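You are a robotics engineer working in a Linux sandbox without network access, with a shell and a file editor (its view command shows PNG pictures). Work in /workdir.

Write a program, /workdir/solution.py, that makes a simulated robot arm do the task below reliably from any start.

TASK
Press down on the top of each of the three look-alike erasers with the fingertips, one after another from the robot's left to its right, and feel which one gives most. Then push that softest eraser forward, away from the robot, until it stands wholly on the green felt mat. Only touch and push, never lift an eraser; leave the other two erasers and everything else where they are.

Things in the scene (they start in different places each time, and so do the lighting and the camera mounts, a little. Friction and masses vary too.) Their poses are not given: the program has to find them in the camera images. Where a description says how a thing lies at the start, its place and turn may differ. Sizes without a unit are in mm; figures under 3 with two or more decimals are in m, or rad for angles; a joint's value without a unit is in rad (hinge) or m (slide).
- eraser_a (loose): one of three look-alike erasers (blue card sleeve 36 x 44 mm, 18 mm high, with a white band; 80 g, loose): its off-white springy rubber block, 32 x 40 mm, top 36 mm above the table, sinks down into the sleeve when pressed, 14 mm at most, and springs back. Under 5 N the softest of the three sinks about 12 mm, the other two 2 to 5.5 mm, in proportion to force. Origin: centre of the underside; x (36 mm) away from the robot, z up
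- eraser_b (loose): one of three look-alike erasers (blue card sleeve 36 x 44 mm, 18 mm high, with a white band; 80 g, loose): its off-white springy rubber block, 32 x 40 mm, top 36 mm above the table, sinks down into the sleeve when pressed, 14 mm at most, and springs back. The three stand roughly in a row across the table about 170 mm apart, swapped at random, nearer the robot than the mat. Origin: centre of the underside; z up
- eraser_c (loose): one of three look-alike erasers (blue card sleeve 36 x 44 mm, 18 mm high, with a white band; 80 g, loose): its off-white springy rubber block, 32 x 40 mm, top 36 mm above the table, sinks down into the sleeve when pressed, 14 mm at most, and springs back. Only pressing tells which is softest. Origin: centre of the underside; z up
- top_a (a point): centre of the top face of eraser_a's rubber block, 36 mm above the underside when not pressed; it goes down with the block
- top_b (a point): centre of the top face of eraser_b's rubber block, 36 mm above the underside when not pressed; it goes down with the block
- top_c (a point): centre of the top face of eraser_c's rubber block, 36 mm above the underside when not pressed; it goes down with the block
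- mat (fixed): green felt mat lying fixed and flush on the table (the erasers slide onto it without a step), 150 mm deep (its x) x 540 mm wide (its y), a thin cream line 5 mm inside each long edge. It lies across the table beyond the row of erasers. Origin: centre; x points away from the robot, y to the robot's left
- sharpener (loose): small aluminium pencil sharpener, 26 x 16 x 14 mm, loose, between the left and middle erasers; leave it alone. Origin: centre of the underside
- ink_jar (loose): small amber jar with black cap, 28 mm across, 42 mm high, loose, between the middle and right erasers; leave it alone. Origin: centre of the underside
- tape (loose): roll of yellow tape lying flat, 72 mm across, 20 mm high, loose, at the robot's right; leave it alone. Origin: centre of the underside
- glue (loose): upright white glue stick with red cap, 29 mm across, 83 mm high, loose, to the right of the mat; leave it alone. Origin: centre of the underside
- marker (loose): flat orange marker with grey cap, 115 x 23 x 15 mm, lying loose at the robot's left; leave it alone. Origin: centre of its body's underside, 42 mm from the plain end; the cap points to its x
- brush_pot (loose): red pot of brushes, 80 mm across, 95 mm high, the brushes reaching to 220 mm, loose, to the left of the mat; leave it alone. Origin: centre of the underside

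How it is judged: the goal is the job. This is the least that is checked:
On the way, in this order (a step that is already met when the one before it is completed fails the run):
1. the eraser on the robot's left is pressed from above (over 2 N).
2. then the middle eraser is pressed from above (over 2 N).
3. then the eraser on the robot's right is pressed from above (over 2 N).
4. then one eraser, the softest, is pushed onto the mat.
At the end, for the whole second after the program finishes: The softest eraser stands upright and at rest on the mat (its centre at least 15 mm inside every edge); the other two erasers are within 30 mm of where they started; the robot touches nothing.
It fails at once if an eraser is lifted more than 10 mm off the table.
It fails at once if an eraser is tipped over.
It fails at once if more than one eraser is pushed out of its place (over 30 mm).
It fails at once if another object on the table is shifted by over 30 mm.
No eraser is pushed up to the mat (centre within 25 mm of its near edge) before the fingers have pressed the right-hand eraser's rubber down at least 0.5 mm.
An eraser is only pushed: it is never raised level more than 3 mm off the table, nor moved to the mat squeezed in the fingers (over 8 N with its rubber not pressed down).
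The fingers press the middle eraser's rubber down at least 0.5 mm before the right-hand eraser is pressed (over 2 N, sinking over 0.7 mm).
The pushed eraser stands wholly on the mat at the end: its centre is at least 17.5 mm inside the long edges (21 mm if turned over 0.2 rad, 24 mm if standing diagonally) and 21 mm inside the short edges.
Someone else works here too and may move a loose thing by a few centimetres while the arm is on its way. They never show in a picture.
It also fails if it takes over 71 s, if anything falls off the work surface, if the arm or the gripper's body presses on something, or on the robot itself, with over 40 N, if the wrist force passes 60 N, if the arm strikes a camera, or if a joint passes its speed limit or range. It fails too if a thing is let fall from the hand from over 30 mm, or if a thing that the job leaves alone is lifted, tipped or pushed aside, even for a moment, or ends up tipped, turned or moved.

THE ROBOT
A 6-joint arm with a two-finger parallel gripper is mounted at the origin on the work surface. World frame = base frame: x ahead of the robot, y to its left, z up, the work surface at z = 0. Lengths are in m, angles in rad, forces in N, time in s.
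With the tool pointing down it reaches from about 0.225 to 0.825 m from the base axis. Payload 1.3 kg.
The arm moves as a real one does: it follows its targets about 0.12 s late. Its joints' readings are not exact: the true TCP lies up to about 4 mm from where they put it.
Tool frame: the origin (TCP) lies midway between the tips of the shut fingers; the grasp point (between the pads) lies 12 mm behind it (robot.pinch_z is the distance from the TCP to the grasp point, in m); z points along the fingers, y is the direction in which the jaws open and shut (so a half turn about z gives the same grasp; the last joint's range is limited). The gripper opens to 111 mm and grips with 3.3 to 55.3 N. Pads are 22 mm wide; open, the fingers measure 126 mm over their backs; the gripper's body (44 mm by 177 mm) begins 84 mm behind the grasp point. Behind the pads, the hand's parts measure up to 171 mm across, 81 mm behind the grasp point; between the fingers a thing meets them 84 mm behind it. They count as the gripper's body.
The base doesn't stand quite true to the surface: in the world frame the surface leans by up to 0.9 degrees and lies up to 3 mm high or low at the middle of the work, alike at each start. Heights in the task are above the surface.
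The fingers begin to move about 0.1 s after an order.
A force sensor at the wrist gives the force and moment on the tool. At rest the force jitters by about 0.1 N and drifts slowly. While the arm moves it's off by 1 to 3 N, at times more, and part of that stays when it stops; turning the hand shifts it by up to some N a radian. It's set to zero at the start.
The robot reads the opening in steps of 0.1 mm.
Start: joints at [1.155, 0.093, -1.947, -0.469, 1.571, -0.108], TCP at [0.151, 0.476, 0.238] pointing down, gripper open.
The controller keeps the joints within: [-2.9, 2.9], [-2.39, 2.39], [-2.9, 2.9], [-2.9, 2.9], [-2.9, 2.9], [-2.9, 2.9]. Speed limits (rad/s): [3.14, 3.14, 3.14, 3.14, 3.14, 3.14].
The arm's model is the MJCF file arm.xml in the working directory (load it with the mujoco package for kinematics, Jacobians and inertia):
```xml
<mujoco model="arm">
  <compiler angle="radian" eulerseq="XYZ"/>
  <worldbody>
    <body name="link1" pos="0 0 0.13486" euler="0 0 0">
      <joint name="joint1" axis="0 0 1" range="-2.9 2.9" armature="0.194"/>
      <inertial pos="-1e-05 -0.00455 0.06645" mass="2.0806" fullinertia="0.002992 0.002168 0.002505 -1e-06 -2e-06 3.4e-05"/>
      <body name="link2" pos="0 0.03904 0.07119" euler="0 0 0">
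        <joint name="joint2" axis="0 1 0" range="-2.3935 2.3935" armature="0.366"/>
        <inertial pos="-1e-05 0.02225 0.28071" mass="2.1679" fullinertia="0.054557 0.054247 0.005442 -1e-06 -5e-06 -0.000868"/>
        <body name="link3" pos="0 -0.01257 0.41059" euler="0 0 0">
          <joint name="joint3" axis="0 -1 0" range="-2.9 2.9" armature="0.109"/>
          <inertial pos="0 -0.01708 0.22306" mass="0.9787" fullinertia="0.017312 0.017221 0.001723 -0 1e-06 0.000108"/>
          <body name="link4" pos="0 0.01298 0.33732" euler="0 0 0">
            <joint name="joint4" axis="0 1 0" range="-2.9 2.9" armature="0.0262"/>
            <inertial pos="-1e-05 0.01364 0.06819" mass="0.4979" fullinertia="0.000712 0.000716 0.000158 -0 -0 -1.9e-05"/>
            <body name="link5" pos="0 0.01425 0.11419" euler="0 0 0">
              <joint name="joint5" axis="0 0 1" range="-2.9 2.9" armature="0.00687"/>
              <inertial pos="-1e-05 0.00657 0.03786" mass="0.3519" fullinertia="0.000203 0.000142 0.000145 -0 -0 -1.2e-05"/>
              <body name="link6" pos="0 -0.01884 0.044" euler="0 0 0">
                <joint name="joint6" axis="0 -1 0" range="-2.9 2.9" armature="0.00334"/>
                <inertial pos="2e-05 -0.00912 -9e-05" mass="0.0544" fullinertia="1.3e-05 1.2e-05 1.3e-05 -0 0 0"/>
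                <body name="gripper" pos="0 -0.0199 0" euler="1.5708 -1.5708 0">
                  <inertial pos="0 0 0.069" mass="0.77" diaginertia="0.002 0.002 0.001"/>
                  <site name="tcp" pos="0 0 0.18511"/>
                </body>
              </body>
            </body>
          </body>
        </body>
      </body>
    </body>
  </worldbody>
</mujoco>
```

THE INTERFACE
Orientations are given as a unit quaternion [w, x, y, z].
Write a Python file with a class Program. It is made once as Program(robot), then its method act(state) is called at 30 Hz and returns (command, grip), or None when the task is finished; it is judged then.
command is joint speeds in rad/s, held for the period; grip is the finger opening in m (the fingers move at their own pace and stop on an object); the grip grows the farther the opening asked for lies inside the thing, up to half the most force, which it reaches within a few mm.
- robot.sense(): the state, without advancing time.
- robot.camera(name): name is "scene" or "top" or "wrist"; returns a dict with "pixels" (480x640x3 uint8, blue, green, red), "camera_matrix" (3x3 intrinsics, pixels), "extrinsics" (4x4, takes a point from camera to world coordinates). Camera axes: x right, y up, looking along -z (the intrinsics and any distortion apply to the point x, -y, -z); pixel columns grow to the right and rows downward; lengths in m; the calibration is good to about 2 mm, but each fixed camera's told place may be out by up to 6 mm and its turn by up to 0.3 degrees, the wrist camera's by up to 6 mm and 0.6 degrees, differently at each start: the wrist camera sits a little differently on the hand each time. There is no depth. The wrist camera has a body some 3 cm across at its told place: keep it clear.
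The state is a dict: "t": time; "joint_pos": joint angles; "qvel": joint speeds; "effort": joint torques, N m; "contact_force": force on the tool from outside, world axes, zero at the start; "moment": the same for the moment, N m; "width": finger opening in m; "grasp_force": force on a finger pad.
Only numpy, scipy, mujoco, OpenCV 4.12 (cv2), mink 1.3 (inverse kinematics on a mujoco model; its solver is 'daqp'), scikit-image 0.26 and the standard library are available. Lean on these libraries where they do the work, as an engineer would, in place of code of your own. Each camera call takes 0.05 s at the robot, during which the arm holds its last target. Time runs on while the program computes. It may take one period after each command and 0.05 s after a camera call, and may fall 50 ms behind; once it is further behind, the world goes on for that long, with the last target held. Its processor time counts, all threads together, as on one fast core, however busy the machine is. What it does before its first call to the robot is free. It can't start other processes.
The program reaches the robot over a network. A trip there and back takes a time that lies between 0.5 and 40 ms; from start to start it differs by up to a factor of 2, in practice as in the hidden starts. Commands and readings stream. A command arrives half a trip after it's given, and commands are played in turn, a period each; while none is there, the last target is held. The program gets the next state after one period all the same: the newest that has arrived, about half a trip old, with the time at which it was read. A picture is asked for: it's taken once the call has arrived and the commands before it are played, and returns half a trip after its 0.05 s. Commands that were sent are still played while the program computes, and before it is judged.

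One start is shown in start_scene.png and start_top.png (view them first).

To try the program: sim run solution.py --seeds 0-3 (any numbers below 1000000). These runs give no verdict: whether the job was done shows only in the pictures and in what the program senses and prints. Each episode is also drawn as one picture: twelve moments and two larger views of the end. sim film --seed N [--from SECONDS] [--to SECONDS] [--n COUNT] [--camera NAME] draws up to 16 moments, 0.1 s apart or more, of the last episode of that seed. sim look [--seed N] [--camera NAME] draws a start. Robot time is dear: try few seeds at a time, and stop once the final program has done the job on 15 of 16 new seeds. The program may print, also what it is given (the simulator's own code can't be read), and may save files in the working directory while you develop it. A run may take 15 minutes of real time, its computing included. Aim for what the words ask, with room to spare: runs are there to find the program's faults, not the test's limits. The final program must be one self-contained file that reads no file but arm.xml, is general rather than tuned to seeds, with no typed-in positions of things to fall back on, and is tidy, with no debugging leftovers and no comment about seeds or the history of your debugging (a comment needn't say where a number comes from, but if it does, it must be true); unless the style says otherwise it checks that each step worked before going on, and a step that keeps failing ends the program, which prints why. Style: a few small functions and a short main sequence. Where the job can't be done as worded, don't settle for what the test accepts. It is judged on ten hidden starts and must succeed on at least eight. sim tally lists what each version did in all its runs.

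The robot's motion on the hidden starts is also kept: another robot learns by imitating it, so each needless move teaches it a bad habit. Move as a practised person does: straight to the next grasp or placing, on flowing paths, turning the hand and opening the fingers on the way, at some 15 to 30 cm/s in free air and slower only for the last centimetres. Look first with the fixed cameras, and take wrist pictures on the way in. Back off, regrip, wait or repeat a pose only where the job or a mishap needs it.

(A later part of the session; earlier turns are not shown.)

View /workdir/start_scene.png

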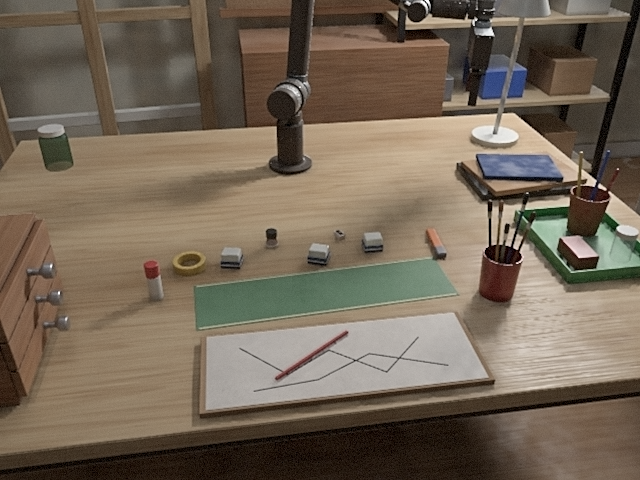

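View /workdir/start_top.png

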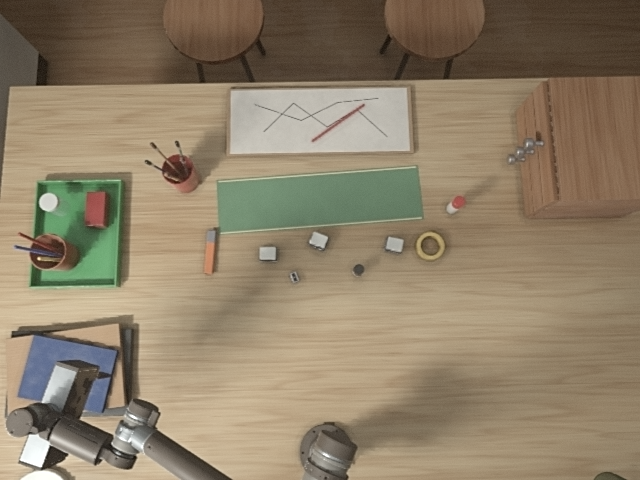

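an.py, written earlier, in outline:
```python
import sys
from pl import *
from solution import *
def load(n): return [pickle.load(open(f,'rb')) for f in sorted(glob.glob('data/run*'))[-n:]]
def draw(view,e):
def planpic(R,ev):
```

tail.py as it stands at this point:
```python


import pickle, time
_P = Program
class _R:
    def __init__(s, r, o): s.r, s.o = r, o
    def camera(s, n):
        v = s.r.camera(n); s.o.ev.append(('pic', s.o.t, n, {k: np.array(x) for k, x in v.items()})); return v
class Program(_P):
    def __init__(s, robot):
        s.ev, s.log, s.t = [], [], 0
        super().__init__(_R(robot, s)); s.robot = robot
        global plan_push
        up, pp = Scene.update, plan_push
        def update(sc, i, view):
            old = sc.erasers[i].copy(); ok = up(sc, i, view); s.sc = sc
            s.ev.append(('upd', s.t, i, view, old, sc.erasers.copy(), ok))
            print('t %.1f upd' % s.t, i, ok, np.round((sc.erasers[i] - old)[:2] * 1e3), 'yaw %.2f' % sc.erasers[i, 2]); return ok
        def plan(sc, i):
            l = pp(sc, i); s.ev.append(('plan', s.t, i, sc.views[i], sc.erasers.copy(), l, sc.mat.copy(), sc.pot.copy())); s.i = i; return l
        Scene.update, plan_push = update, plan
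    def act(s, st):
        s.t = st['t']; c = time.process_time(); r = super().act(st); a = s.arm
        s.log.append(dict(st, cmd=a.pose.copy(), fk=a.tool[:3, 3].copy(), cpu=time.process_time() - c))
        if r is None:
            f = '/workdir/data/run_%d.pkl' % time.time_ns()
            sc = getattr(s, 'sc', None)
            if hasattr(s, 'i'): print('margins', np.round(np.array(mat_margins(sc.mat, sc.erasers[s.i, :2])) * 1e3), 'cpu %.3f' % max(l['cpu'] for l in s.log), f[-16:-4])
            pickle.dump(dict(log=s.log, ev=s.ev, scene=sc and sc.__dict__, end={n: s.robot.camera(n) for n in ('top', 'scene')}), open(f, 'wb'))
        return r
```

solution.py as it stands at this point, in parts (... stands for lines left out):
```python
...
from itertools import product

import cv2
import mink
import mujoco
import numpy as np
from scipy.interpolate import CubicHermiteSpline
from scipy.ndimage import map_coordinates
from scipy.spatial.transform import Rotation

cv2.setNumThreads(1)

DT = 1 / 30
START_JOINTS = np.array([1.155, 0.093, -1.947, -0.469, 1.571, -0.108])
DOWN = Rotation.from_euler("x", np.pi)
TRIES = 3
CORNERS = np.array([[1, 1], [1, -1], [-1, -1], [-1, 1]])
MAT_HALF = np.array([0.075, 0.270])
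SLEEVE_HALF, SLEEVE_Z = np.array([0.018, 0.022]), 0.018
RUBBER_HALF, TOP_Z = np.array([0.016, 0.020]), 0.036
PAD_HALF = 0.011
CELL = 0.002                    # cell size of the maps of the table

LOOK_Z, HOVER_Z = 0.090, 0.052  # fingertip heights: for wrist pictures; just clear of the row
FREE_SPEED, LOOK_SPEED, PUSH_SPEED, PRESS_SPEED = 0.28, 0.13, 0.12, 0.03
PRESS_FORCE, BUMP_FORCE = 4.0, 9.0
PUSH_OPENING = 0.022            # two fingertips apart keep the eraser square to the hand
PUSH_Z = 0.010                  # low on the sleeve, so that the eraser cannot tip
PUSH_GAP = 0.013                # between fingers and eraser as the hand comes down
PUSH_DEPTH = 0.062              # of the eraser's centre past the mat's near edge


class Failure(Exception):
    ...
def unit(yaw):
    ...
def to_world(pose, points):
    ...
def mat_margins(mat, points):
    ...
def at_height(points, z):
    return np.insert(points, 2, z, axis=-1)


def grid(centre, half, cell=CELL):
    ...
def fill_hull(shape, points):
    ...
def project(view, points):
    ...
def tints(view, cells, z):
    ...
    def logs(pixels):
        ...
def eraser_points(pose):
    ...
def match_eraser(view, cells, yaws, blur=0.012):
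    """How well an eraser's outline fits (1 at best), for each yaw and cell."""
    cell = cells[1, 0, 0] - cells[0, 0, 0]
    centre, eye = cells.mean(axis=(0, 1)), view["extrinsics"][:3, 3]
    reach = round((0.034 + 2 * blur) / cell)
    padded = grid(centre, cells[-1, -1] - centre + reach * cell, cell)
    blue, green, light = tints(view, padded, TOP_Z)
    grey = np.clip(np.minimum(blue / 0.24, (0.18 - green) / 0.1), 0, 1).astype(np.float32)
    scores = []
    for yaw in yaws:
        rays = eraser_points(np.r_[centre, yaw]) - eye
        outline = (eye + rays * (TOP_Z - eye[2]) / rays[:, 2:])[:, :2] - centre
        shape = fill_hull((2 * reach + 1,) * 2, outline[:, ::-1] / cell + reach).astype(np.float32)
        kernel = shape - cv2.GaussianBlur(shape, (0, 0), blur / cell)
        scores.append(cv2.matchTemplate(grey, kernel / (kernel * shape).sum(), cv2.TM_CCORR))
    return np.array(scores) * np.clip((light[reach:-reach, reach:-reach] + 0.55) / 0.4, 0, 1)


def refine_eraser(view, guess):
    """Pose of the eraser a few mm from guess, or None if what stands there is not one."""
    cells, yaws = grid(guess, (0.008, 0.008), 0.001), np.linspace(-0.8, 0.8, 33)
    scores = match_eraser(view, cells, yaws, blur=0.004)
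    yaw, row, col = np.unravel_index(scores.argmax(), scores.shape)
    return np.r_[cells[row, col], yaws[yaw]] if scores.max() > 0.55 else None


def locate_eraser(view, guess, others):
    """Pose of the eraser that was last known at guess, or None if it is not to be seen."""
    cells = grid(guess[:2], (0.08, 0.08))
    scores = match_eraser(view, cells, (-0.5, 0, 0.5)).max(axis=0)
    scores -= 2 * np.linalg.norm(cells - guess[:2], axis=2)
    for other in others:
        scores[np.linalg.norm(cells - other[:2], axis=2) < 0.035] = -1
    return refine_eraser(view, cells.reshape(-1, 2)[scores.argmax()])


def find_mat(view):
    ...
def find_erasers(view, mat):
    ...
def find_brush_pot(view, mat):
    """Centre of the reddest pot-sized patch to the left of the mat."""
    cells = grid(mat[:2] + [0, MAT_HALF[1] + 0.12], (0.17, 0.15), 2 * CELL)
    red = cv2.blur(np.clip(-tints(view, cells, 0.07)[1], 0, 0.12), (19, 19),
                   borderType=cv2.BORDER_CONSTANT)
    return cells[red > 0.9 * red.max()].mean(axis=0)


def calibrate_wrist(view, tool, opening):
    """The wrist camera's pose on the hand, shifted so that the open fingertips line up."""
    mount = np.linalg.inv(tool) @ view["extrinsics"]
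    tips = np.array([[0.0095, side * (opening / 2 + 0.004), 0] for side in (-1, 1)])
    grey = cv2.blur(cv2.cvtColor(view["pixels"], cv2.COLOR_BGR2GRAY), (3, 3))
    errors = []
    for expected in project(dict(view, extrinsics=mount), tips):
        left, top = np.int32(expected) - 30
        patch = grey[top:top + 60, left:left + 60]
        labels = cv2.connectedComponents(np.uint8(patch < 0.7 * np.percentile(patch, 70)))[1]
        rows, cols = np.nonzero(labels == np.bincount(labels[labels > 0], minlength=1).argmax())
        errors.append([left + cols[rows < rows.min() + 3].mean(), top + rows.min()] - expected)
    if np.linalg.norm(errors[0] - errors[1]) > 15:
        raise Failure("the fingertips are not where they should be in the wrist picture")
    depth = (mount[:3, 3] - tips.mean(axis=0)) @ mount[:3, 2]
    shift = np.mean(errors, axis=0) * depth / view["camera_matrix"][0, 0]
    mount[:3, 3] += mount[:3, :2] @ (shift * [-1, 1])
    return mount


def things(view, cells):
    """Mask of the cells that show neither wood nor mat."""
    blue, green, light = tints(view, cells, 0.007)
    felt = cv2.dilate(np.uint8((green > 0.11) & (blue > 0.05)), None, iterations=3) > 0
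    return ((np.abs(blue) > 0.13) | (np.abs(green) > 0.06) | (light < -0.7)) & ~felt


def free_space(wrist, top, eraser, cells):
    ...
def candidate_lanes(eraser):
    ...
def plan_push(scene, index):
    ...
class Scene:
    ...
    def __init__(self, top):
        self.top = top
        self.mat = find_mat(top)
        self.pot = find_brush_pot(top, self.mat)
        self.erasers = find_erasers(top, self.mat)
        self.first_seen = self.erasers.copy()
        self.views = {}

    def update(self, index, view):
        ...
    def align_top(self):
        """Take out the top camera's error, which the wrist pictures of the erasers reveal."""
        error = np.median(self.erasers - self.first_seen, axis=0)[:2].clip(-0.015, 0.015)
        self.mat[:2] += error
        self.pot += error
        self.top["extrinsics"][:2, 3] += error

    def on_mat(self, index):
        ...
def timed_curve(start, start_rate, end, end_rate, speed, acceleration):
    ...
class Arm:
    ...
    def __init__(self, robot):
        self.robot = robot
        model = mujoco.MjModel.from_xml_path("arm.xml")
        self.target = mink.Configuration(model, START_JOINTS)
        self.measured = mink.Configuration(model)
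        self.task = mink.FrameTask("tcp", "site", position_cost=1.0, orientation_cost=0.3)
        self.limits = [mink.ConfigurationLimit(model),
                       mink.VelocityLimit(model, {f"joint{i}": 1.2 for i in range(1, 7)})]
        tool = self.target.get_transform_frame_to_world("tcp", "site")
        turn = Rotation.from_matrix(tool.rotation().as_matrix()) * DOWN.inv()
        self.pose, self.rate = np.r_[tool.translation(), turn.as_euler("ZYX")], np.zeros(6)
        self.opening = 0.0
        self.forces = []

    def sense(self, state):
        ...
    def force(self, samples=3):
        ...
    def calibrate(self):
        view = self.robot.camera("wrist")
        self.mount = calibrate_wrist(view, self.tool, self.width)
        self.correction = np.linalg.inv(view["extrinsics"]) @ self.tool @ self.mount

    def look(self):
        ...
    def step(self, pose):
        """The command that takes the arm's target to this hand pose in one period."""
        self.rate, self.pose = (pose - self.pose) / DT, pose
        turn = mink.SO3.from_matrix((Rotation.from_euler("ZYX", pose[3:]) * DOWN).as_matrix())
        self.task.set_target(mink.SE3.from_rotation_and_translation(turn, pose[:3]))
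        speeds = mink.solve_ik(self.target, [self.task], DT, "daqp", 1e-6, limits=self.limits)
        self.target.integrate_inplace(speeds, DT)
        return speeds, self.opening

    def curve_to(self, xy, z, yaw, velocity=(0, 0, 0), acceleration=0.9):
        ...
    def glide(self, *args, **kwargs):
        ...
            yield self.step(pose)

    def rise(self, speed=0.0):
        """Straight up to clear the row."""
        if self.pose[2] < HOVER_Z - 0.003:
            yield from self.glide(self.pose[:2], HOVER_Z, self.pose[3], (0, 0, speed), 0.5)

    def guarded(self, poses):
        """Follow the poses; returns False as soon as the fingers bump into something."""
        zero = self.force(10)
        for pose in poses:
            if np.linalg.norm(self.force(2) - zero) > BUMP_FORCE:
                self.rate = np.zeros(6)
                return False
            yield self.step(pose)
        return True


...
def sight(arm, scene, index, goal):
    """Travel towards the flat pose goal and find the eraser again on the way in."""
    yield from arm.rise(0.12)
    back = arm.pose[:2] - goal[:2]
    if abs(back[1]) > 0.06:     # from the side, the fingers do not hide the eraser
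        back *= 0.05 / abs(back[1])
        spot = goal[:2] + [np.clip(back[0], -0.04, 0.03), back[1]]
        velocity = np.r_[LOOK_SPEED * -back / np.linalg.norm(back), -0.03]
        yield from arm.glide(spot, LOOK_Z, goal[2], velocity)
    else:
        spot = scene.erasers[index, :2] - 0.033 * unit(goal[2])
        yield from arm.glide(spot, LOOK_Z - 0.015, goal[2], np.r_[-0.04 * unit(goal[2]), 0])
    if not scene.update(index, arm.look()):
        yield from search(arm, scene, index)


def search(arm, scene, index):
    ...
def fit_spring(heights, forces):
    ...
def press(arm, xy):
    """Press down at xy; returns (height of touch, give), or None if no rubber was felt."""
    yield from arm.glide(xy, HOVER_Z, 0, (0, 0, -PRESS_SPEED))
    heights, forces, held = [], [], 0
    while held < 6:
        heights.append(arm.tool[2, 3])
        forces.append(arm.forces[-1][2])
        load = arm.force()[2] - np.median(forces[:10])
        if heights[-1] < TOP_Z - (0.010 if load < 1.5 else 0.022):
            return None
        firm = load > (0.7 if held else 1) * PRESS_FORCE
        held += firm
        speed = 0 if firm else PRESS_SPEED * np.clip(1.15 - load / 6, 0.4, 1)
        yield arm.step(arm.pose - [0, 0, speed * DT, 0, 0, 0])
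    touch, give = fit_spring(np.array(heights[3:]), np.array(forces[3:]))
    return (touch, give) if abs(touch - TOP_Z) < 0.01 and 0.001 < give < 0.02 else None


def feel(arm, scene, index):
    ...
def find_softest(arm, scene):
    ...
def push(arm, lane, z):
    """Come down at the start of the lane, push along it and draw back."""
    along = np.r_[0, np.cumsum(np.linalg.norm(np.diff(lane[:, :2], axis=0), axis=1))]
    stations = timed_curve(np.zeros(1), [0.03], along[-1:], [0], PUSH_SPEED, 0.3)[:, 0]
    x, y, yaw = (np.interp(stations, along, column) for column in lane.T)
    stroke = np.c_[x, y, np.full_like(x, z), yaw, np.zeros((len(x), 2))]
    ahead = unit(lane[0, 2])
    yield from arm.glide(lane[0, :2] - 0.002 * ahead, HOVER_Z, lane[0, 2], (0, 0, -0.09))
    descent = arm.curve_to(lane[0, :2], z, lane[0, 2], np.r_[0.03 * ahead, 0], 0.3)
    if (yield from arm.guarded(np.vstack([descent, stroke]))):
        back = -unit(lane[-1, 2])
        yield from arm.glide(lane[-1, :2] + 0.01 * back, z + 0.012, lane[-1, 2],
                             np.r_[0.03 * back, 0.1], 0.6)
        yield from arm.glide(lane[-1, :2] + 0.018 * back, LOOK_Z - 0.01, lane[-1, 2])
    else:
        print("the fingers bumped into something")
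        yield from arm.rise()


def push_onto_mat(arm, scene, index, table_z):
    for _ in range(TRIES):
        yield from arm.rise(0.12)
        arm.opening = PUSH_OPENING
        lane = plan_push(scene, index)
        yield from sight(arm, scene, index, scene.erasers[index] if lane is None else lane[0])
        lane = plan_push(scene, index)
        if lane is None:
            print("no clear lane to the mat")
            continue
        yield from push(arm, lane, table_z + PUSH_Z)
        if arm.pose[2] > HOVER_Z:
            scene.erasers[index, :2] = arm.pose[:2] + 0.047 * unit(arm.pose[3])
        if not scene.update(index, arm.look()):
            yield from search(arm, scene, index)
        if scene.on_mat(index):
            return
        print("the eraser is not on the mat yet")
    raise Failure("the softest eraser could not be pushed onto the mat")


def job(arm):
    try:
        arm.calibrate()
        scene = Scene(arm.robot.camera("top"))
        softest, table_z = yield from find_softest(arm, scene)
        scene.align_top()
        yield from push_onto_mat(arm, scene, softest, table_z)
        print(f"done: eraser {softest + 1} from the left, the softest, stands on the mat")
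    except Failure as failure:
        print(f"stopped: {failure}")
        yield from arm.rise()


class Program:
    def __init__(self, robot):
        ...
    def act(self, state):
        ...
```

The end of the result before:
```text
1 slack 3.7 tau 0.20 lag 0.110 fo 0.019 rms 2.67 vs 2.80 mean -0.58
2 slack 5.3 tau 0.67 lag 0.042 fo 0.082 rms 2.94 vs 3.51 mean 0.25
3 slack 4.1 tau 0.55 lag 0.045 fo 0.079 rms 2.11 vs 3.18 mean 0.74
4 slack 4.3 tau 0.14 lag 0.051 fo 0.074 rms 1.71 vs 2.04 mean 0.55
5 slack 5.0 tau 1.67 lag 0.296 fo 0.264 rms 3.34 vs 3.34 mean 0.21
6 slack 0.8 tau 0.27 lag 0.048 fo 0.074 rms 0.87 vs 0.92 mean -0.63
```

```bash
cd /workdir; python - <<'E'
s=open('solution.py').read()
def rep(a,b):
    global s
    assert s.count(a)==1,a
    s=s.replace(a,b)
rep("scores.append(cv2.matchTemplate(grey, kernel / (kernel * shape).sum(), cv2.TM_CCORR))","scores.append(cv2.filter2D(grey, -1, kernel / (kernel * shape).sum()))")
rep("return np.array(scores) * np.clip((light[reach:-reach, reach:-reach] + 0.55) / 0.4, 0, 1)","return (scores * np.clip((light + 0.55) / 0.4, 0, 1))[:, reach:-reach, reach:-reach]")
rep("np.linspace(-0.8, 0.8, 33)","np.linspace(-0.8, 0.8, 21)")
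rep("(-0.5, 0, 0.5)).max(axis=0)","[0])[0]")
rep("return np.insert(points, 2, z, axis=-1)","return np.concatenate([points, np.full_like(points[..., :1], z)], axis=-1)")
rep("TRIES = 3\n","SLACK = np.array([0, 5, 6, 0, 0, 0]) * 1e-3     # lead that overcomes each joint's friction\nTRIES = 3\n")
rep("        self.forces = []\n","        self.forces = []\n        self.direction, self.lead = np.zeros(6), np.zeros(6)\n")
rep("        return speeds, self.opening\n",'''        return speeds + self.take_up_slack(speeds), self.opening

    def take_up_slack(self, speeds):
        """Extra joint speeds that free a joint as it reverses, and fade once it runs.

        Without them the elbow sticks as the hand lifts off, and the fingertips drag the eraser.
        """
        direction = np.clip(self.direction + speeds * DT / 0.0005, -1, 1)
        change = np.clip(direction - self.direction, -0.7, 0.7)
        extra = SLACK * change / DT - self.lead / 0.6
        self.direction += change
        self.lead += extra * DT
        return extra
''')
a=s.index("    def rise(");b=s.index("    def guarded(")
s=s[:a]+'''    def rise(self):
        """Straight up, gathering speed gently, until the row is cleared."""
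        while self.pose[2] < HOVER_Z - 0.003:
            yield self.step(self.pose + [0, 0, (max(self.rate[2], 0) + 0.3 * DT) * DT, 0, 0, 0])

'''+s[b:]
s=s.replace("arm.rise(0.12)","arm.rise()")
rep('''        print(f"stopped: {failure}")
        yield from arm.rise()
''','''        print(f"stopped: {failure}")
        yield from arm.glide(arm.pose[:2], max(arm.pose[2], LOOK_Z), arm.pose[3])
''')
rep('''        print("the fingers bumped into something")
        yield from arm.rise()
''','''        print("the fingers bumped into something")
        yield from arm.glide(arm.pose[:2] - 0.01 * unit(arm.pose[3]), LOOK_Z, arm.pose[3])
    return clear
''')
rep("    if (yield from arm.guarded(np.vstack([descent, stroke]))):\n","    clear = yield from arm.guarded(np.vstack([descent, stroke]))\n    if clear:\n")
rep('''        yield from push(arm, lane, table_z + PUSH_Z)
        if arm.pose[2] > HOVER_Z:
''','''        if (yield from push(arm, lane, table_z + PUSH_Z)):
''')
rep("0.12, 0.03\n","0.12, 0.027\n")
rep("PRESS_FORCE, BUMP_FORCE = 4.0,","PRESS_FORCE, BUMP_FORCE = 3.7,")
rep("np.clip(1.15 - load / 6, 0.4, 1)","np.clip(1.15 - load / 4, 0.45, 1)")
rep("return ((np.abs(blue) > 0.13) | (np.abs(green) > 0.06) | (light < -0.7)) & ~felt","grey = blue > 0.12 + 0.08 * np.minimum(light, 0)\n    return (grey | (np.abs(green) > 0.06)) & ~felt")
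open('solution.py','w').write(s)
t=open('tail.py').read()
t=t.replace("            pickle.dump(","""            if sc:
                e0 = [e for e in s.ev if e[0] == 'pic' and e[2] == 'top'][0][3]; e1 = s.robot.camera('top')
            pickle.dump(""") if 0 else t
E
python - <<'E'
from an import *
import time
R=load(1)[0];ev=[e for e in R['ev'] if e[0]=='upd'][0]
t=time.process_time()
for _ in range(10):p=locate_eraser(ev[3],ev[4],[])
print((time.process_time()-t)/10,p,ev[5][0])
E
cat solution.py tail.py > dev.py; sim run dev.py --seeds 3,11,15,17,24; python an.py 5
```

View /workdir/s.png

View /workdir/o.png

```text
0.26574018330000004 [ 0.43098086  0.14131779 -0.32      ] [ 0.43098086  0.14131779 -0.35      ]
seed 3: ran (16.07 s)
  peaks (forces smoothed over 0.04 s; joint_speed as a share of its limit): {'wrist_N': 7.4, 'joint_speed': 0.26}; upsets: ['eraser_a was moved 25 mm at 4.7 s']
  printed:
    t 1.9 upd 0 True [-2.  5.] yaw 0.32
    eraser 1 from the left gives 5.0 mm under 5 N
    t 4.9 upd 1 True [0. 2.] yaw 0.00
    eraser 2 from the left gives 13.1 mm under 5 N
    t 8.0 upd 2 True [-15.  21.] yaw -0.24
    eraser 3 from the left gives 2.8 mm under 5 N
    t 10.8 upd 1 True [3. 0.] yaw 0.00
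    t 14.6 upd 1 True [0. 0.] yaw 0.00
    done: eraser 2 from the left, the softest, stands on the mat
    margins [ 65.  85. 249.] cpu 0.460 915215247671
seed 11: ran (17.92 s)
  peaks (forces smoothed over 0.04 s; joint_speed as a share of its limit): {'wrist_N': 7.08, 'joint_speed': 0.38}
  printed:
    t 2.1 upd 0 True [5. 0.] yaw -0.08
    eraser 1 from the left gives 13.2 mm under 5 N
    t 5.5 upd 1 True [ 5. -4.] yaw -0.08
    eraser 2 from the left gives 4.7 mm under 5 N
    t 8.4 upd 2 True [ 5. -5.] yaw -0.40
    eraser 3 from the left gives 2.6 mm under 5 N
    t 12.4 upd 0 True [2. 3.] yaw 0.00
    t 16.5 upd 0 True [-2. -4.] yaw 0.08
    done: eraser 1 from the left, the softest, stands on the mat
    margins [60. 90. 84.] cpu 0.386 923072068875
seed 15: ran (17.46 s)
  peaks (forces smoothed over 0.04 s; joint_speed as a share of its limit): {'wrist_N': 7.35, 'joint_speed': 0.35}
  printed:
    t 2.0 upd 0 True [ 1. -7.] yaw 0.40
    eraser 1 from the left gives 13.0 mm under 5 N
    t 5.2 upd 1 True [-1. -8.] yaw -0.08
    eraser 2 from the left gives 2.7 mm under 5 N
    t 7.7 upd 2 True [ 0. -9.] yaw 0.40
    eraser 3 from the left gives 5.3 mm under 5 N
    t 11.1 upd 0 True [0. 9.] yaw 0.40
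    t 16.0 upd 0 True [-5. -8.] yaw -0.48
    done: eraser 1 from the left, the softest, stands on the mat
    margins [ 58.  92. 169.] cpu 0.429 924329371928
seed 17: ran (17.46 s)
  peaks (forces smoothed over 0.04 s; joint_speed as a share of its limit): {'wrist_N': 7.83, 'joint_speed': 0.21}
  printed:
    t 2.2 upd 0 True [ 9. -8.] yaw 0.00
    eraser 1 from the left gives 13.5 mm under 5 N
    t 5.5 upd 1 True [  7. -10.] yaw -0.24
    eraser 2 from the left gives 4.9 mm under 5 N
    t 8.2 upd 2 True [  5. -11.] yaw 0.16
    eraser 3 from the left gives 2.9 mm under 5 N
    t 11.4 upd 0 True [3. 4.] yaw 0.00
    t 16.0 upd 0 True [-1. -4.] yaw 0.00
    done: eraser 1 from the left, the softest, stands on the mat
    margins [ 63.  87. 130.] cpu 0.389 916821431095
seed 24: ran (16.02 s)
  peaks (forces smoothed over 0.04 s; joint_speed as a share of its limit): {'wrist_N': 7.89, 'joint_speed': 0.21}; upsets: ['eraser_a was moved 35 mm at 1.5 s']
  printed:
    t 2.1 upd 0 True [-26. -22.] yaw -0.24
    eraser 1 from the left gives 2.8 mm under 5 N
    t 4.8 upd 1 True [  6. -10.] yaw -0.08
    eraser 2 from the left gives 12.6 mm under 5 N
    t 8.0 upd 2 True [  6. -11.] yaw 0.24
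    eraser 3 from the left gives 5.3 mm under 5 N
    t 10.8 upd 1 True [ 2. -5.] yaw 0.00
    t 14.6 upd 1 True [-1.  1.] yaw 0.00
    done: eraser 2 from the left, the softest, stands on the mat
    margins [ 62.  88. 257.] cpu 0.381 962416346415
seed 3 drawn, picture: /workdir/pics/film_18_3.png
seed 11 drawn, picture: /workdir/pics/film_18_11.png
seed 15 drawn, picture: /workdir/pics/film_18_15.png
seed 17 drawn, picture: /workdir/pics/film_18_17.png
seed 24 drawn, picture: /workdir/pics/film_18_24.png
5 run
[(0.0, 0.429), (2.0, 0.318), (5.2, 0.247), (7.7, 0.3), (9.8, 0.075), (11.1, 0.381), (16.0, 0.318)]
[(0.0, 0.134), (2.1, 0.293), (4.8, 0.318), (8.0, 0.33), (10.1, 0.064), (10.8, 0.381), (14.6, 0.3)]
```

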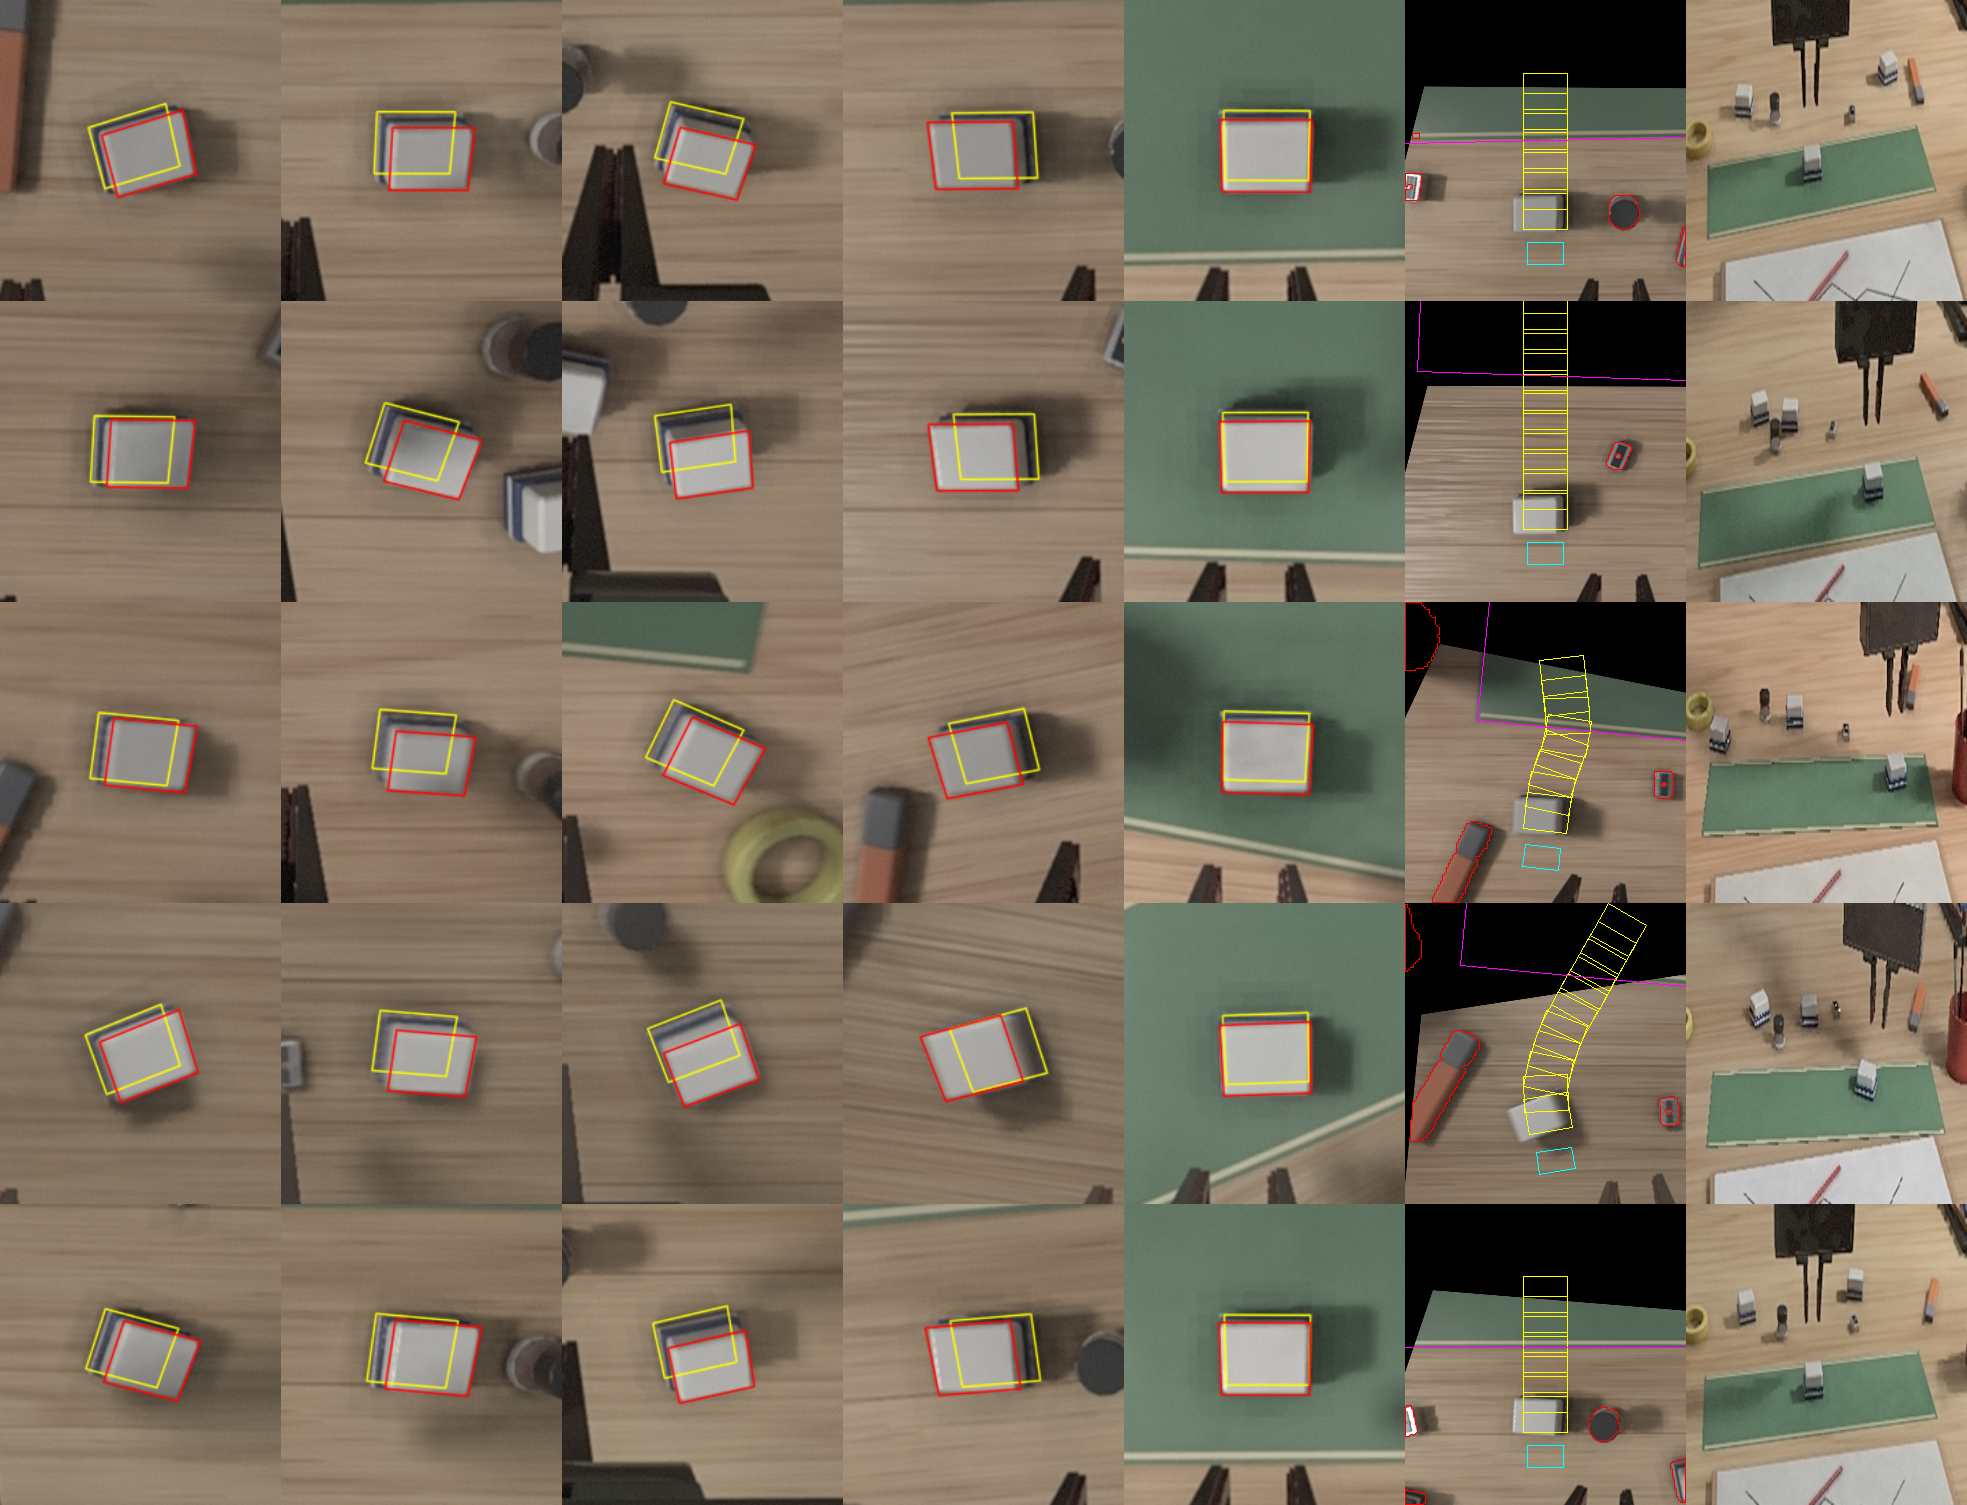

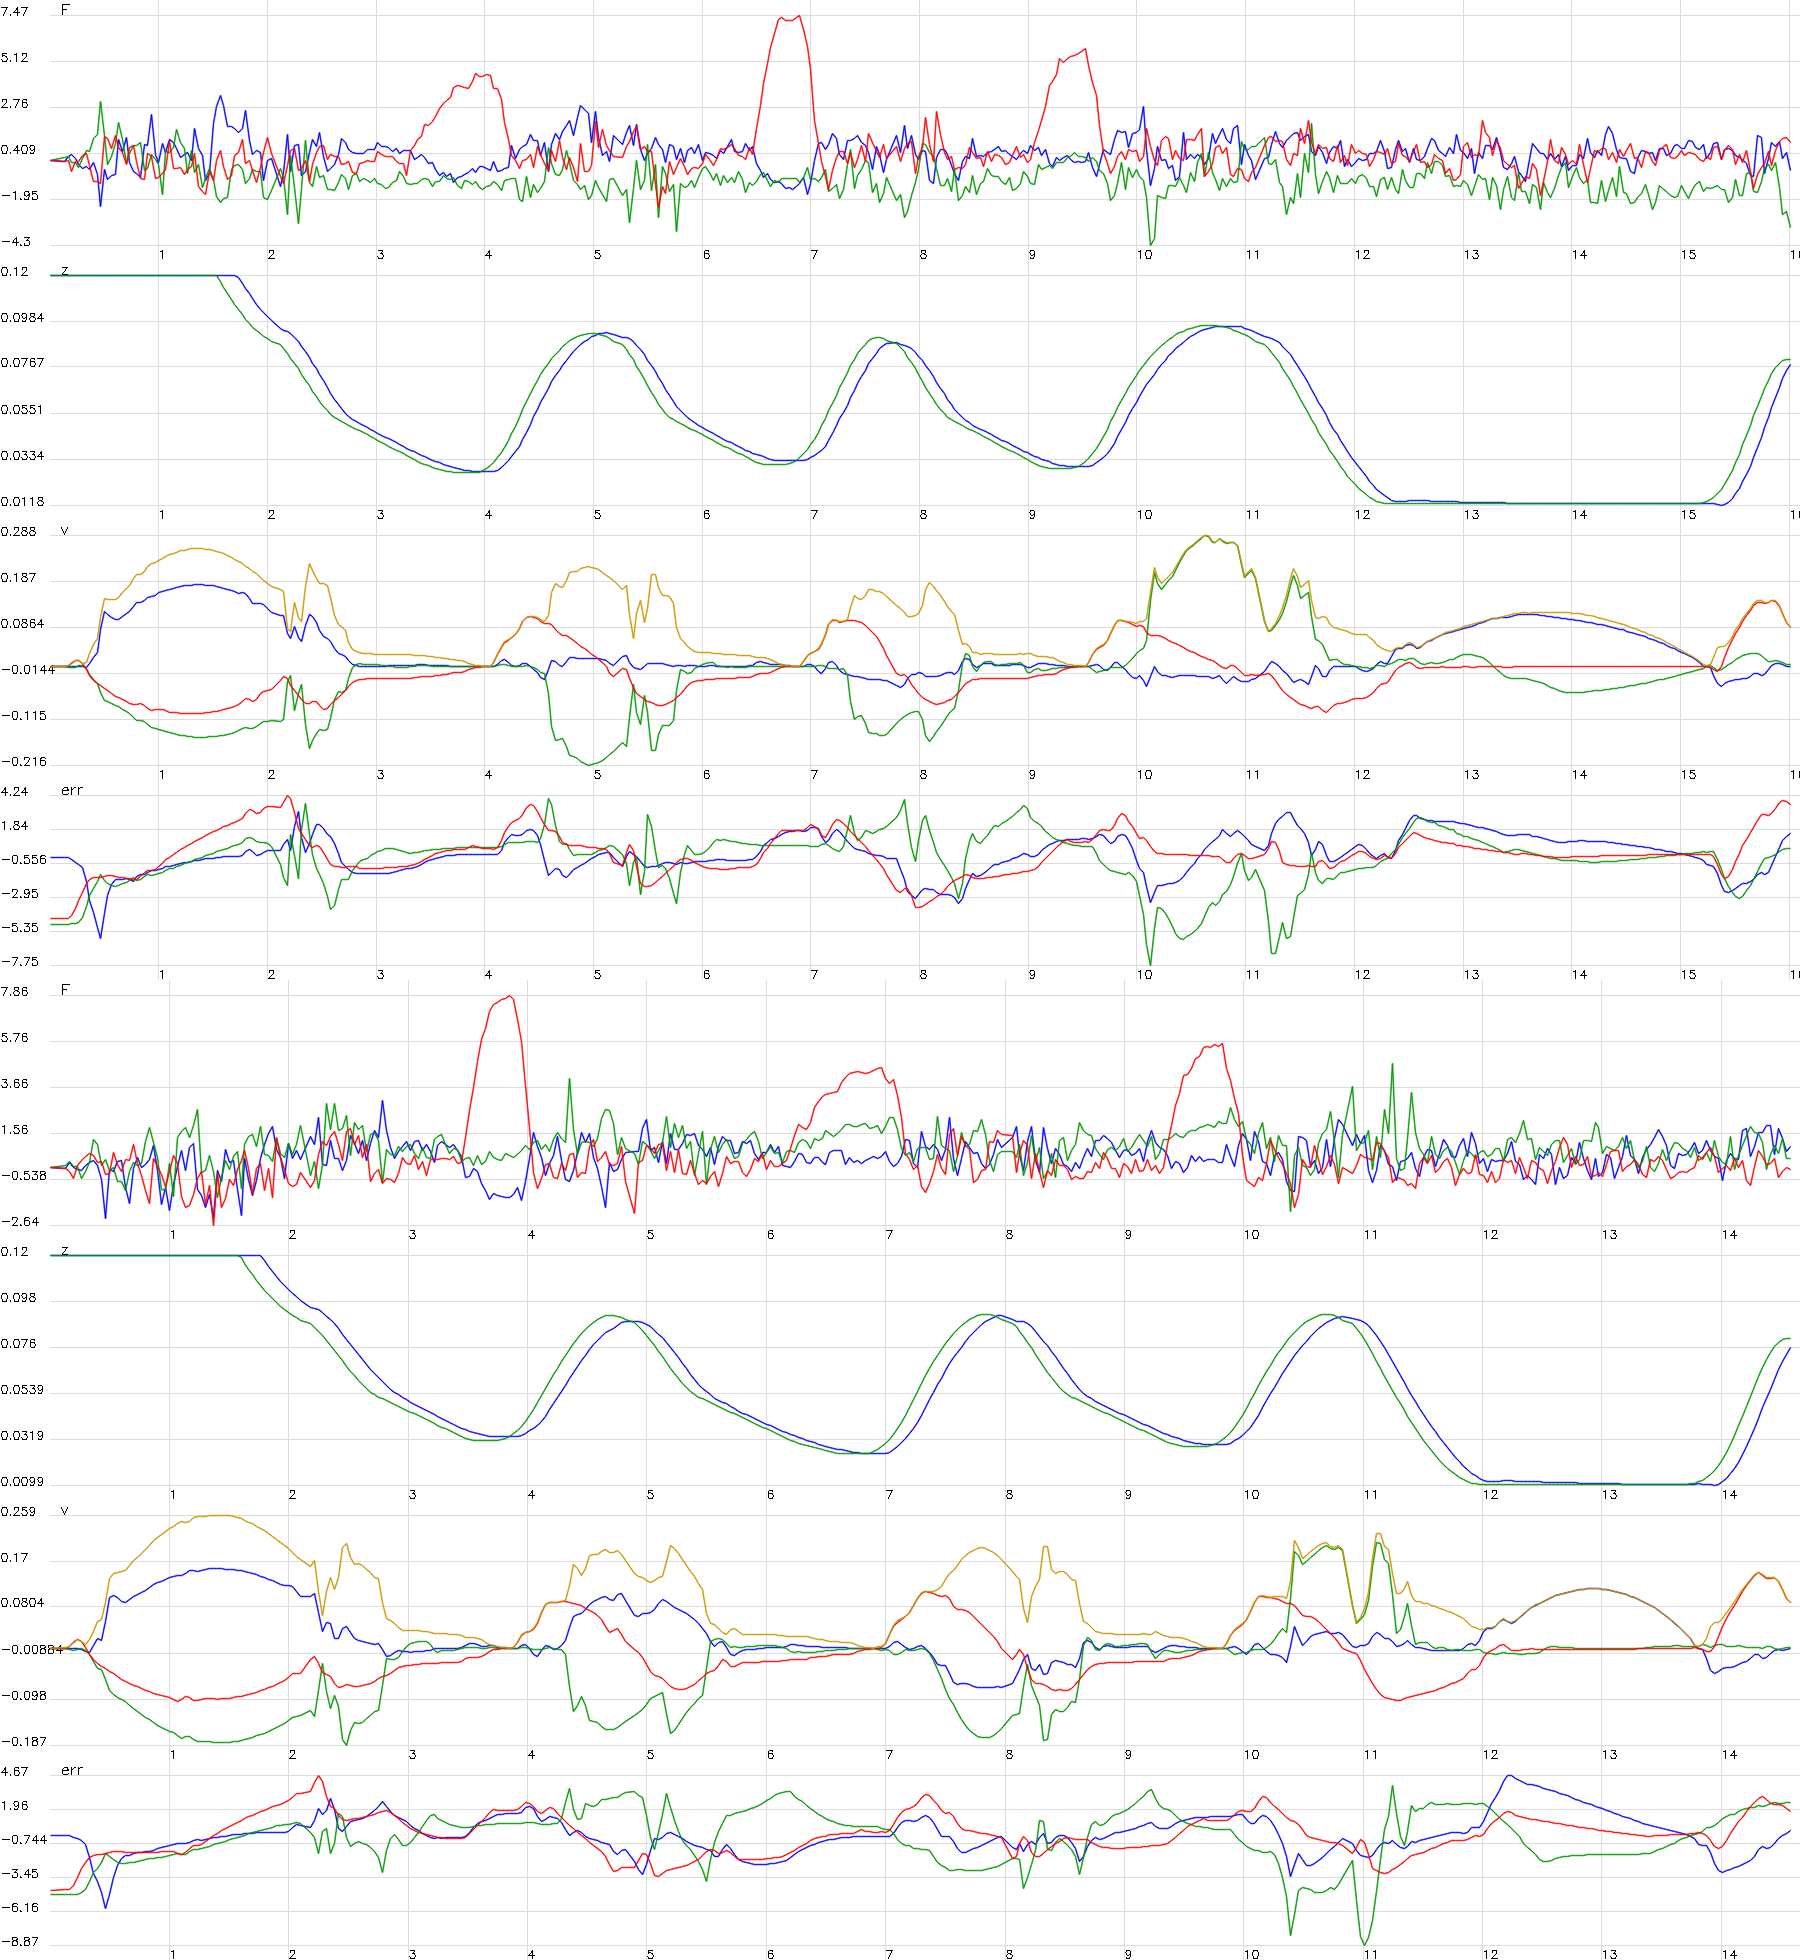

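```bash
cd /workdir; python - <<'E'
from an import *
import time
from scipy.signal import fftconvolve
g=np.random.rand(101,101).astype('f4');k=np.random.rand(21,85,85).astype('f4')
for name,f in dict(f2=lambda:[cv2.filter2D(g,-1,x) for x in k],fft=lambda:fftconvolve(g[None],k,'valid',axes=(1,2))).items():
    t=time.process_time();f();f();print(name,(time.process_time()-t)/2)
np.set_printoptions(precision=1,suppress=True,linewidth=200)
for R in load(8):
    log=R['log'];t=np.array([l['t'] for l in log]);fk=np.array([l['fk'] for l in log])
    ups=[e for e in R['ev'] if e[0]=='upd'];ref=ups[2][5];print('run')
    for n,e in enumerate(ups):
        view=e[3];i=np.searchsorted(t,e[1]);v=(fk[min(i+1,len(t)-1)]-fk[i-1])/(t[min(i+1,len(t)-1)]-t[i-1])
        for k in range(3):
            u=project(view,np.r_[ref[k,:2],.036])
            if 50<u[0]<590 and 40<u[1]<345:
                p=refine_eraser(view,ref[k,:2])
                if p is not None:print('  view',n,'er',k,'d',(p-ref[k])[:2]*1e3,'rel cam',(p[:2]-view['extrinsics'][:2,3])*1e3,'v',v*1e3)
E
```

```text
f2 0.271408734
fft 0.03501129700000005
run
  view 0 er 0 d [0. 0.] rel cam [-22.6 -64.3] v [  82.  -132.1  -54.3]
  view 1 er 0 d [-6. -2.] rel cam [-105.2   46.4] v [  71.4 -137.8   28.8]
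  view 1 er 1 d [0. 0.] rel cam [-41.2 -71.6] v [  71.4 -137.8   28.8]
  view 2 er 0 d [-7.  0.] rel cam [-129.7  186.9] v [ -45.3 -150.1    1.8]
  view 2 er 1 d [-7.  1.] rel cam [-71.7  67.9] v [ -45.3 -150.1    1.8]
  view 2 er 2 d [0. 0.] rel cam [-96.7 -74.1] v [ -45.3 -150.1    1.8]
  view 3 er 1 d [-7.  1.] rel cam [-29.9 149.2] v [-59.1   0.2  14. ]
  view 3 er 2 d [-5. -1.] rel cam [-59.9   6.2] v [-59.1   0.2  14. ]
run
  view 0 er 0 d [0. 0.] rel cam [-33.5 -60.6] v [ 106.7 -105.8  -30. ]
  view 1 er 0 d [-5. -1.] rel cam [-75.3  62.7] v [ -30.5 -160.2   -1.5]
  view 1 er 1 d [0. 0.] rel cam [-84.3 -81.3] v [ -30.5 -160.2   -1.5]
  view 2 er 2 d [0. 0.] rel cam [-76.8 -74.4] v [  18.7 -174.7  -11.6]
  view 3 er 2 d [-7. -1.] rel cam [-62.4   9.5] v [-53.9  11.8   6.7]
run
  view 0 er 0 d [0. 0.] rel cam [-31.6 -62.3] v [  81.7 -133.8  -55.4]
  view 1 er 0 d [-8.  0.] rel cam [-84.6  99.7] v [ -15.9 -168.4  -16.1]
  view 1 er 1 d [0. 0.] rel cam [-87.6 -74.3] v [ -15.9 -168.4  -16.1]
  view 2 er 2 d [0. 0.] rel cam [-48.2 -70.9] v [  61.2 -156.7  -16.5]
  view 3 er 0 d [-7. -1.] rel cam [-62.7  70.3] v [-35.  113.2  -9.6]
  view 3 er 1 d [-3.  0.] rel cam [ -69.7 -102.7] v [-35.  113.2  -9.6]
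run
  view 0 er 0 d [0. 0.] rel cam [-26.2 -56.3] v [ 114.  -122.3  -43.4]
  view 1 er 0 d [-2.  6.] rel cam [-125.8  184.4] v [  37.  -196.6  -15.1]
  view 1 er 1 d [0. 0.] rel cam [-59.8 -64.6] v [  37.  -196.6  -15.1]
  view 2 er 1 d [2. 0.] rel cam [-60.7 112. ] v [ -27.1 -172.2   -5. ]
  view 2 er 2 d [0. 0.] rel cam [-101.7  -43. ] v [ -27.1 -172.2   -5. ]
  view 3 er 1 d [3. 0.] rel cam [-33.8  77.4] v [ -5.2 184.5 -15.2]
  view 3 er 2 d [ 3. -2.] rel cam [-72.8 -79.6] v [ -5.2 184.5 -15.2]
run
  view 0 er 0 d [0. 0.] rel cam [-14.8 -66.9] v [  96.3 -125.6  -39.6]
  view 1 er 0 d [2. 5.] rel cam [-76.1 102.6] v [   3.5 -171.6   -6.6]
  view 1 er 1 d [0. 0.] rel cam [-66.1 -78.4] v [   3.5 -171.6   -6.6]
  view 1 er 2 d [ 0. -1.] rel cam [ -98.1 -156.4] v [   3.5 -171.6   -6.6]
  view 2 er 1 d [2. 0.] rel cam [-69.   11.4] v [-35.7 -74.9  28. ]
  view 2 er 2 d [0. 0.] rel cam [-103.   -65.6] v [-35.7 -74.9  28. ]
  view 3 er 0 d [3. 4.] rel cam [-37.   81.5] v [-18.7 171.6 -16.8]
  view 3 er 1 d [ 3. -1.] rel cam [-25.  -99.5] v [-18.7 171.6 -16.8]
  view 3 er 2 d [ 3. -3.] rel cam [ -57.  -178.5] v [-18.7 171.6 -16.8]
run
  view 0 er 0 d [0. 0.] rel cam [-21.  -60.2] v [ 120.3 -111.2  -45.4]
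  view 1 er 1 d [0. 0.] rel cam [-84.4 -69. ] v [ -21.6 -191.3  -20.5]
  view 2 er 2 d [0. 0.] rel cam [-66.1 -73.5] v [  17.1 -172.4   -6.6]
  view 3 er 0 d [2. 3.] rel cam [-39.   78.9] v [-24.5 152.4 -27.7]
  view 3 er 1 d [1. 5.] rel cam [ -64.  -165.1] v [-24.5 152.4 -27.7]
run
  view 0 er 0 d [0. 0.] rel cam [-23.4 -60.2] v [ 114.3 -118.5  -47. ]
  view 1 er 0 d [-1.  6.] rel cam [-86.1 130.1] v [   2.2 -180.1  -19.2]
  view 1 er 1 d [0. 0.] rel cam [-75.1 -68.9] v [   2.2 -180.1  -19.2]
  view 1 er 2 d [1. 0.] rel cam [ -95.1 -193.9] v [   2.2 -180.1  -19.2]
  view 2 er 1 d [2. 3.] rel cam [-67.4  59. ] v [ -27.9 -143.2   10.9]
  view 2 er 2 d [0. 0.] rel cam [-90.4 -69. ] v [ -27.9 -143.2   10.9]
  view 3 er 0 d [0. 8.] rel cam [-41.1  87.6] v [-24.1 168.2 -20.7]
  view 3 er 1 d [3. 4.] rel cam [ -28.1 -109.4] v [-24.1 168.2 -20.7]
run
  view 0 er 0 d [0. 0.] rel cam [-46.4 -78.3] v [  97.1 -127.6  -43.9]
  view 1 er 0 d [ 1. -1.] rel cam [-115.1   71.8] v [  85.  -138.6    5.6]
  view 1 er 1 d [0. 0.] rel cam [-22.1 -71.2] v [  85.  -138.6    5.6]
  view 2 er 1 d [ 2. -4.] rel cam [-35.8  81.4] v [ -77.3 -147.1  -15.3]
  view 2 er 2 d [0. 0.] rel cam [-97.8 -67.6] v [ -77.3 -147.1  -15.3]
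  view 3 er 1 d [ 2. -4.] rel cam [-19.2  80.6] v [ 19.1 184.   -7.6]
  view 3 er 2 d [ 0. -3.] rel cam [-81.2 -71.4] v [ 19.1 184.   -7.6]
```

```bash
cd /workdir; python - <<'E'
s=open('solution.py').read()
def rep(a,b):
    global s
    assert s.count(a)==1,a
    s=s.replace(a,b)
rep("from scipy.spatial","from scipy.signal import fftconvolve\nfrom scipy.spatial")
rep("    scores = []\n    for yaw in yaws:","    kernels = []\n    for yaw in yaws:")
rep("scores.append(cv2.filter2D(grey, -1, kernel / (kernel * shape).sum()))","kernels.append(kernel[::-1, ::-1] / (kernel * shape).sum())")
rep("    return (scores * np.clip((light + 0.55) / 0.4, 0, 1))[:, reach:-reach, reach:-reach]","    bright = np.clip((light[reach:-reach, reach:-reach] + 0.55) / 0.4, 0, 1)\n    return bright * fftconvolve(grey[None], kernels, \"valid\", axes=(1, 2))")
open('solution.py','w').write(s)
E
python - <<'E'
from an import *
import solution,time,inspect
np.set_printoptions(precision=1,suppress=True,linewidth=200)
src=inspect.getsource(calibrate_wrist).replace("    depth =","    return np.array(errors)\n    depth =")
ns=dict(vars(solution));exec(src,ns)
def top_fit(view,g):
    cells=grid(g,(.012,.012),.0005);sc=match_eraser(view,cells,[0],.006)[0];return cells.reshape(-1,2)[sc.argmax()],sc.max()
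for R in load(8):
    a=Arm(None);a.sense(R['log'][0]);v=R['ev'][0][3];err=ns['calibrate_wrist'](v,a.tool,a.width)
    ups=[e for e in R['ev'] if e[0]=='upd']
    # apparent size of the eraser: best height offset of the camera
    best=[]
    for e in ups[:4]:
        sc=[]
        dz=np.arange(-.016,.0161,.002)
        for d in dz:
            w=dict(e[3]);w['extrinsics']=w['extrinsics'].copy();w['extrinsics'][2,3]+=d;p=e[5][e[2]]
            sc.append(match_eraser(w,grid(p[:2],(.01,.01),.001),[p[2]-.04,p[2],p[2]+.04],.004).max())
        best.append((dz[np.argmax(sc)]*1e3,max(sc)*100))
    print('sep err px %.1f'%(err[0,0]-err[1,0]),err.ravel(),'dz,score',np.array(best).T.ravel())
    t0=R['ev'][1][3];out=[]
    for k in range(3):
        g=R['scene']['first_seen'][k,:2];p0,s0=top_fit(t0,g);p1,s1=top_fit(R['end']['top'],g)
        out.append(str((p1-p0)*1e3) if s1>.9*s0 else '-')
    print('     true shift',out)
t=time.process_time();e=ups[0];locate_eraser(e[3],e[4],[]);print(time.process_time()-t)
E
```

```text
sep err px -6.6 [-9.8  5.6 -3.1  5.6] dz,score [ 6.   6.   8.   4.  68.1 66.7 70.7 74.3]
     true shift ['[-5.5 -1. ]', '[-5.5  0.5]', '-']
sep err px -2.6 [2.8 7.5 5.4 8.6] dz,score [ 8.   8.  10.  10.  77.8 70.8 66.9 70.9]
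     true shift ['[-4. -2.]', '[11.5 -8. ]', '-']
sep err px -6.7 [1.5 8.6 8.2 6.6] dz,score [ 0.   8.   4.   4.  74.3 68.6 74.7 65.4]
     true shift ['-', '[-3. -1.]', '[-5.   0.5]']
sep err px -9.5 [-2.9  2.6  6.7  1.6] dz,score [ 0.   6.   8.   6.  73.1 69.6 69.  66.7]
     true shift ['[2.5 1. ]', '-', '[-10.5  15.5]']
sep err px -12.9 [-6.5 -4.5  6.4 -2.4] dz,score [ 0.   4.   4.   4.  76.8 74.5 66.4 69.1]
     true shift ['-', '[ 2.5 -0.5]', '[ 2.5 -1.5]']
sep err px -1.8 [5.6 7.5 7.4 7.6] dz,score [ 4.   8.   8.   8.  69.1 67.3 66.4 63.7]
     true shift ['-', '[ 2.  -0.5]', '[ 0. -3.]']
sep err px -11.0 [-15.1   2.6  -4.1   2.6] dz,score [ 0.   0.   0.   0.  69.9 68.5 70.9 59.8]
     true shift ['-', '[2.5 0. ]', '[ 1.  -2.5]']
sep err px -5.4 [-9.9 -8.5 -4.5 -9.4] dz,score [ 6.   6.  10.   8.  71.  75.8 65.6 70.3]
     true shift ['-', '-', '[ 1.  -2.5]']
0.04833640100000025
```

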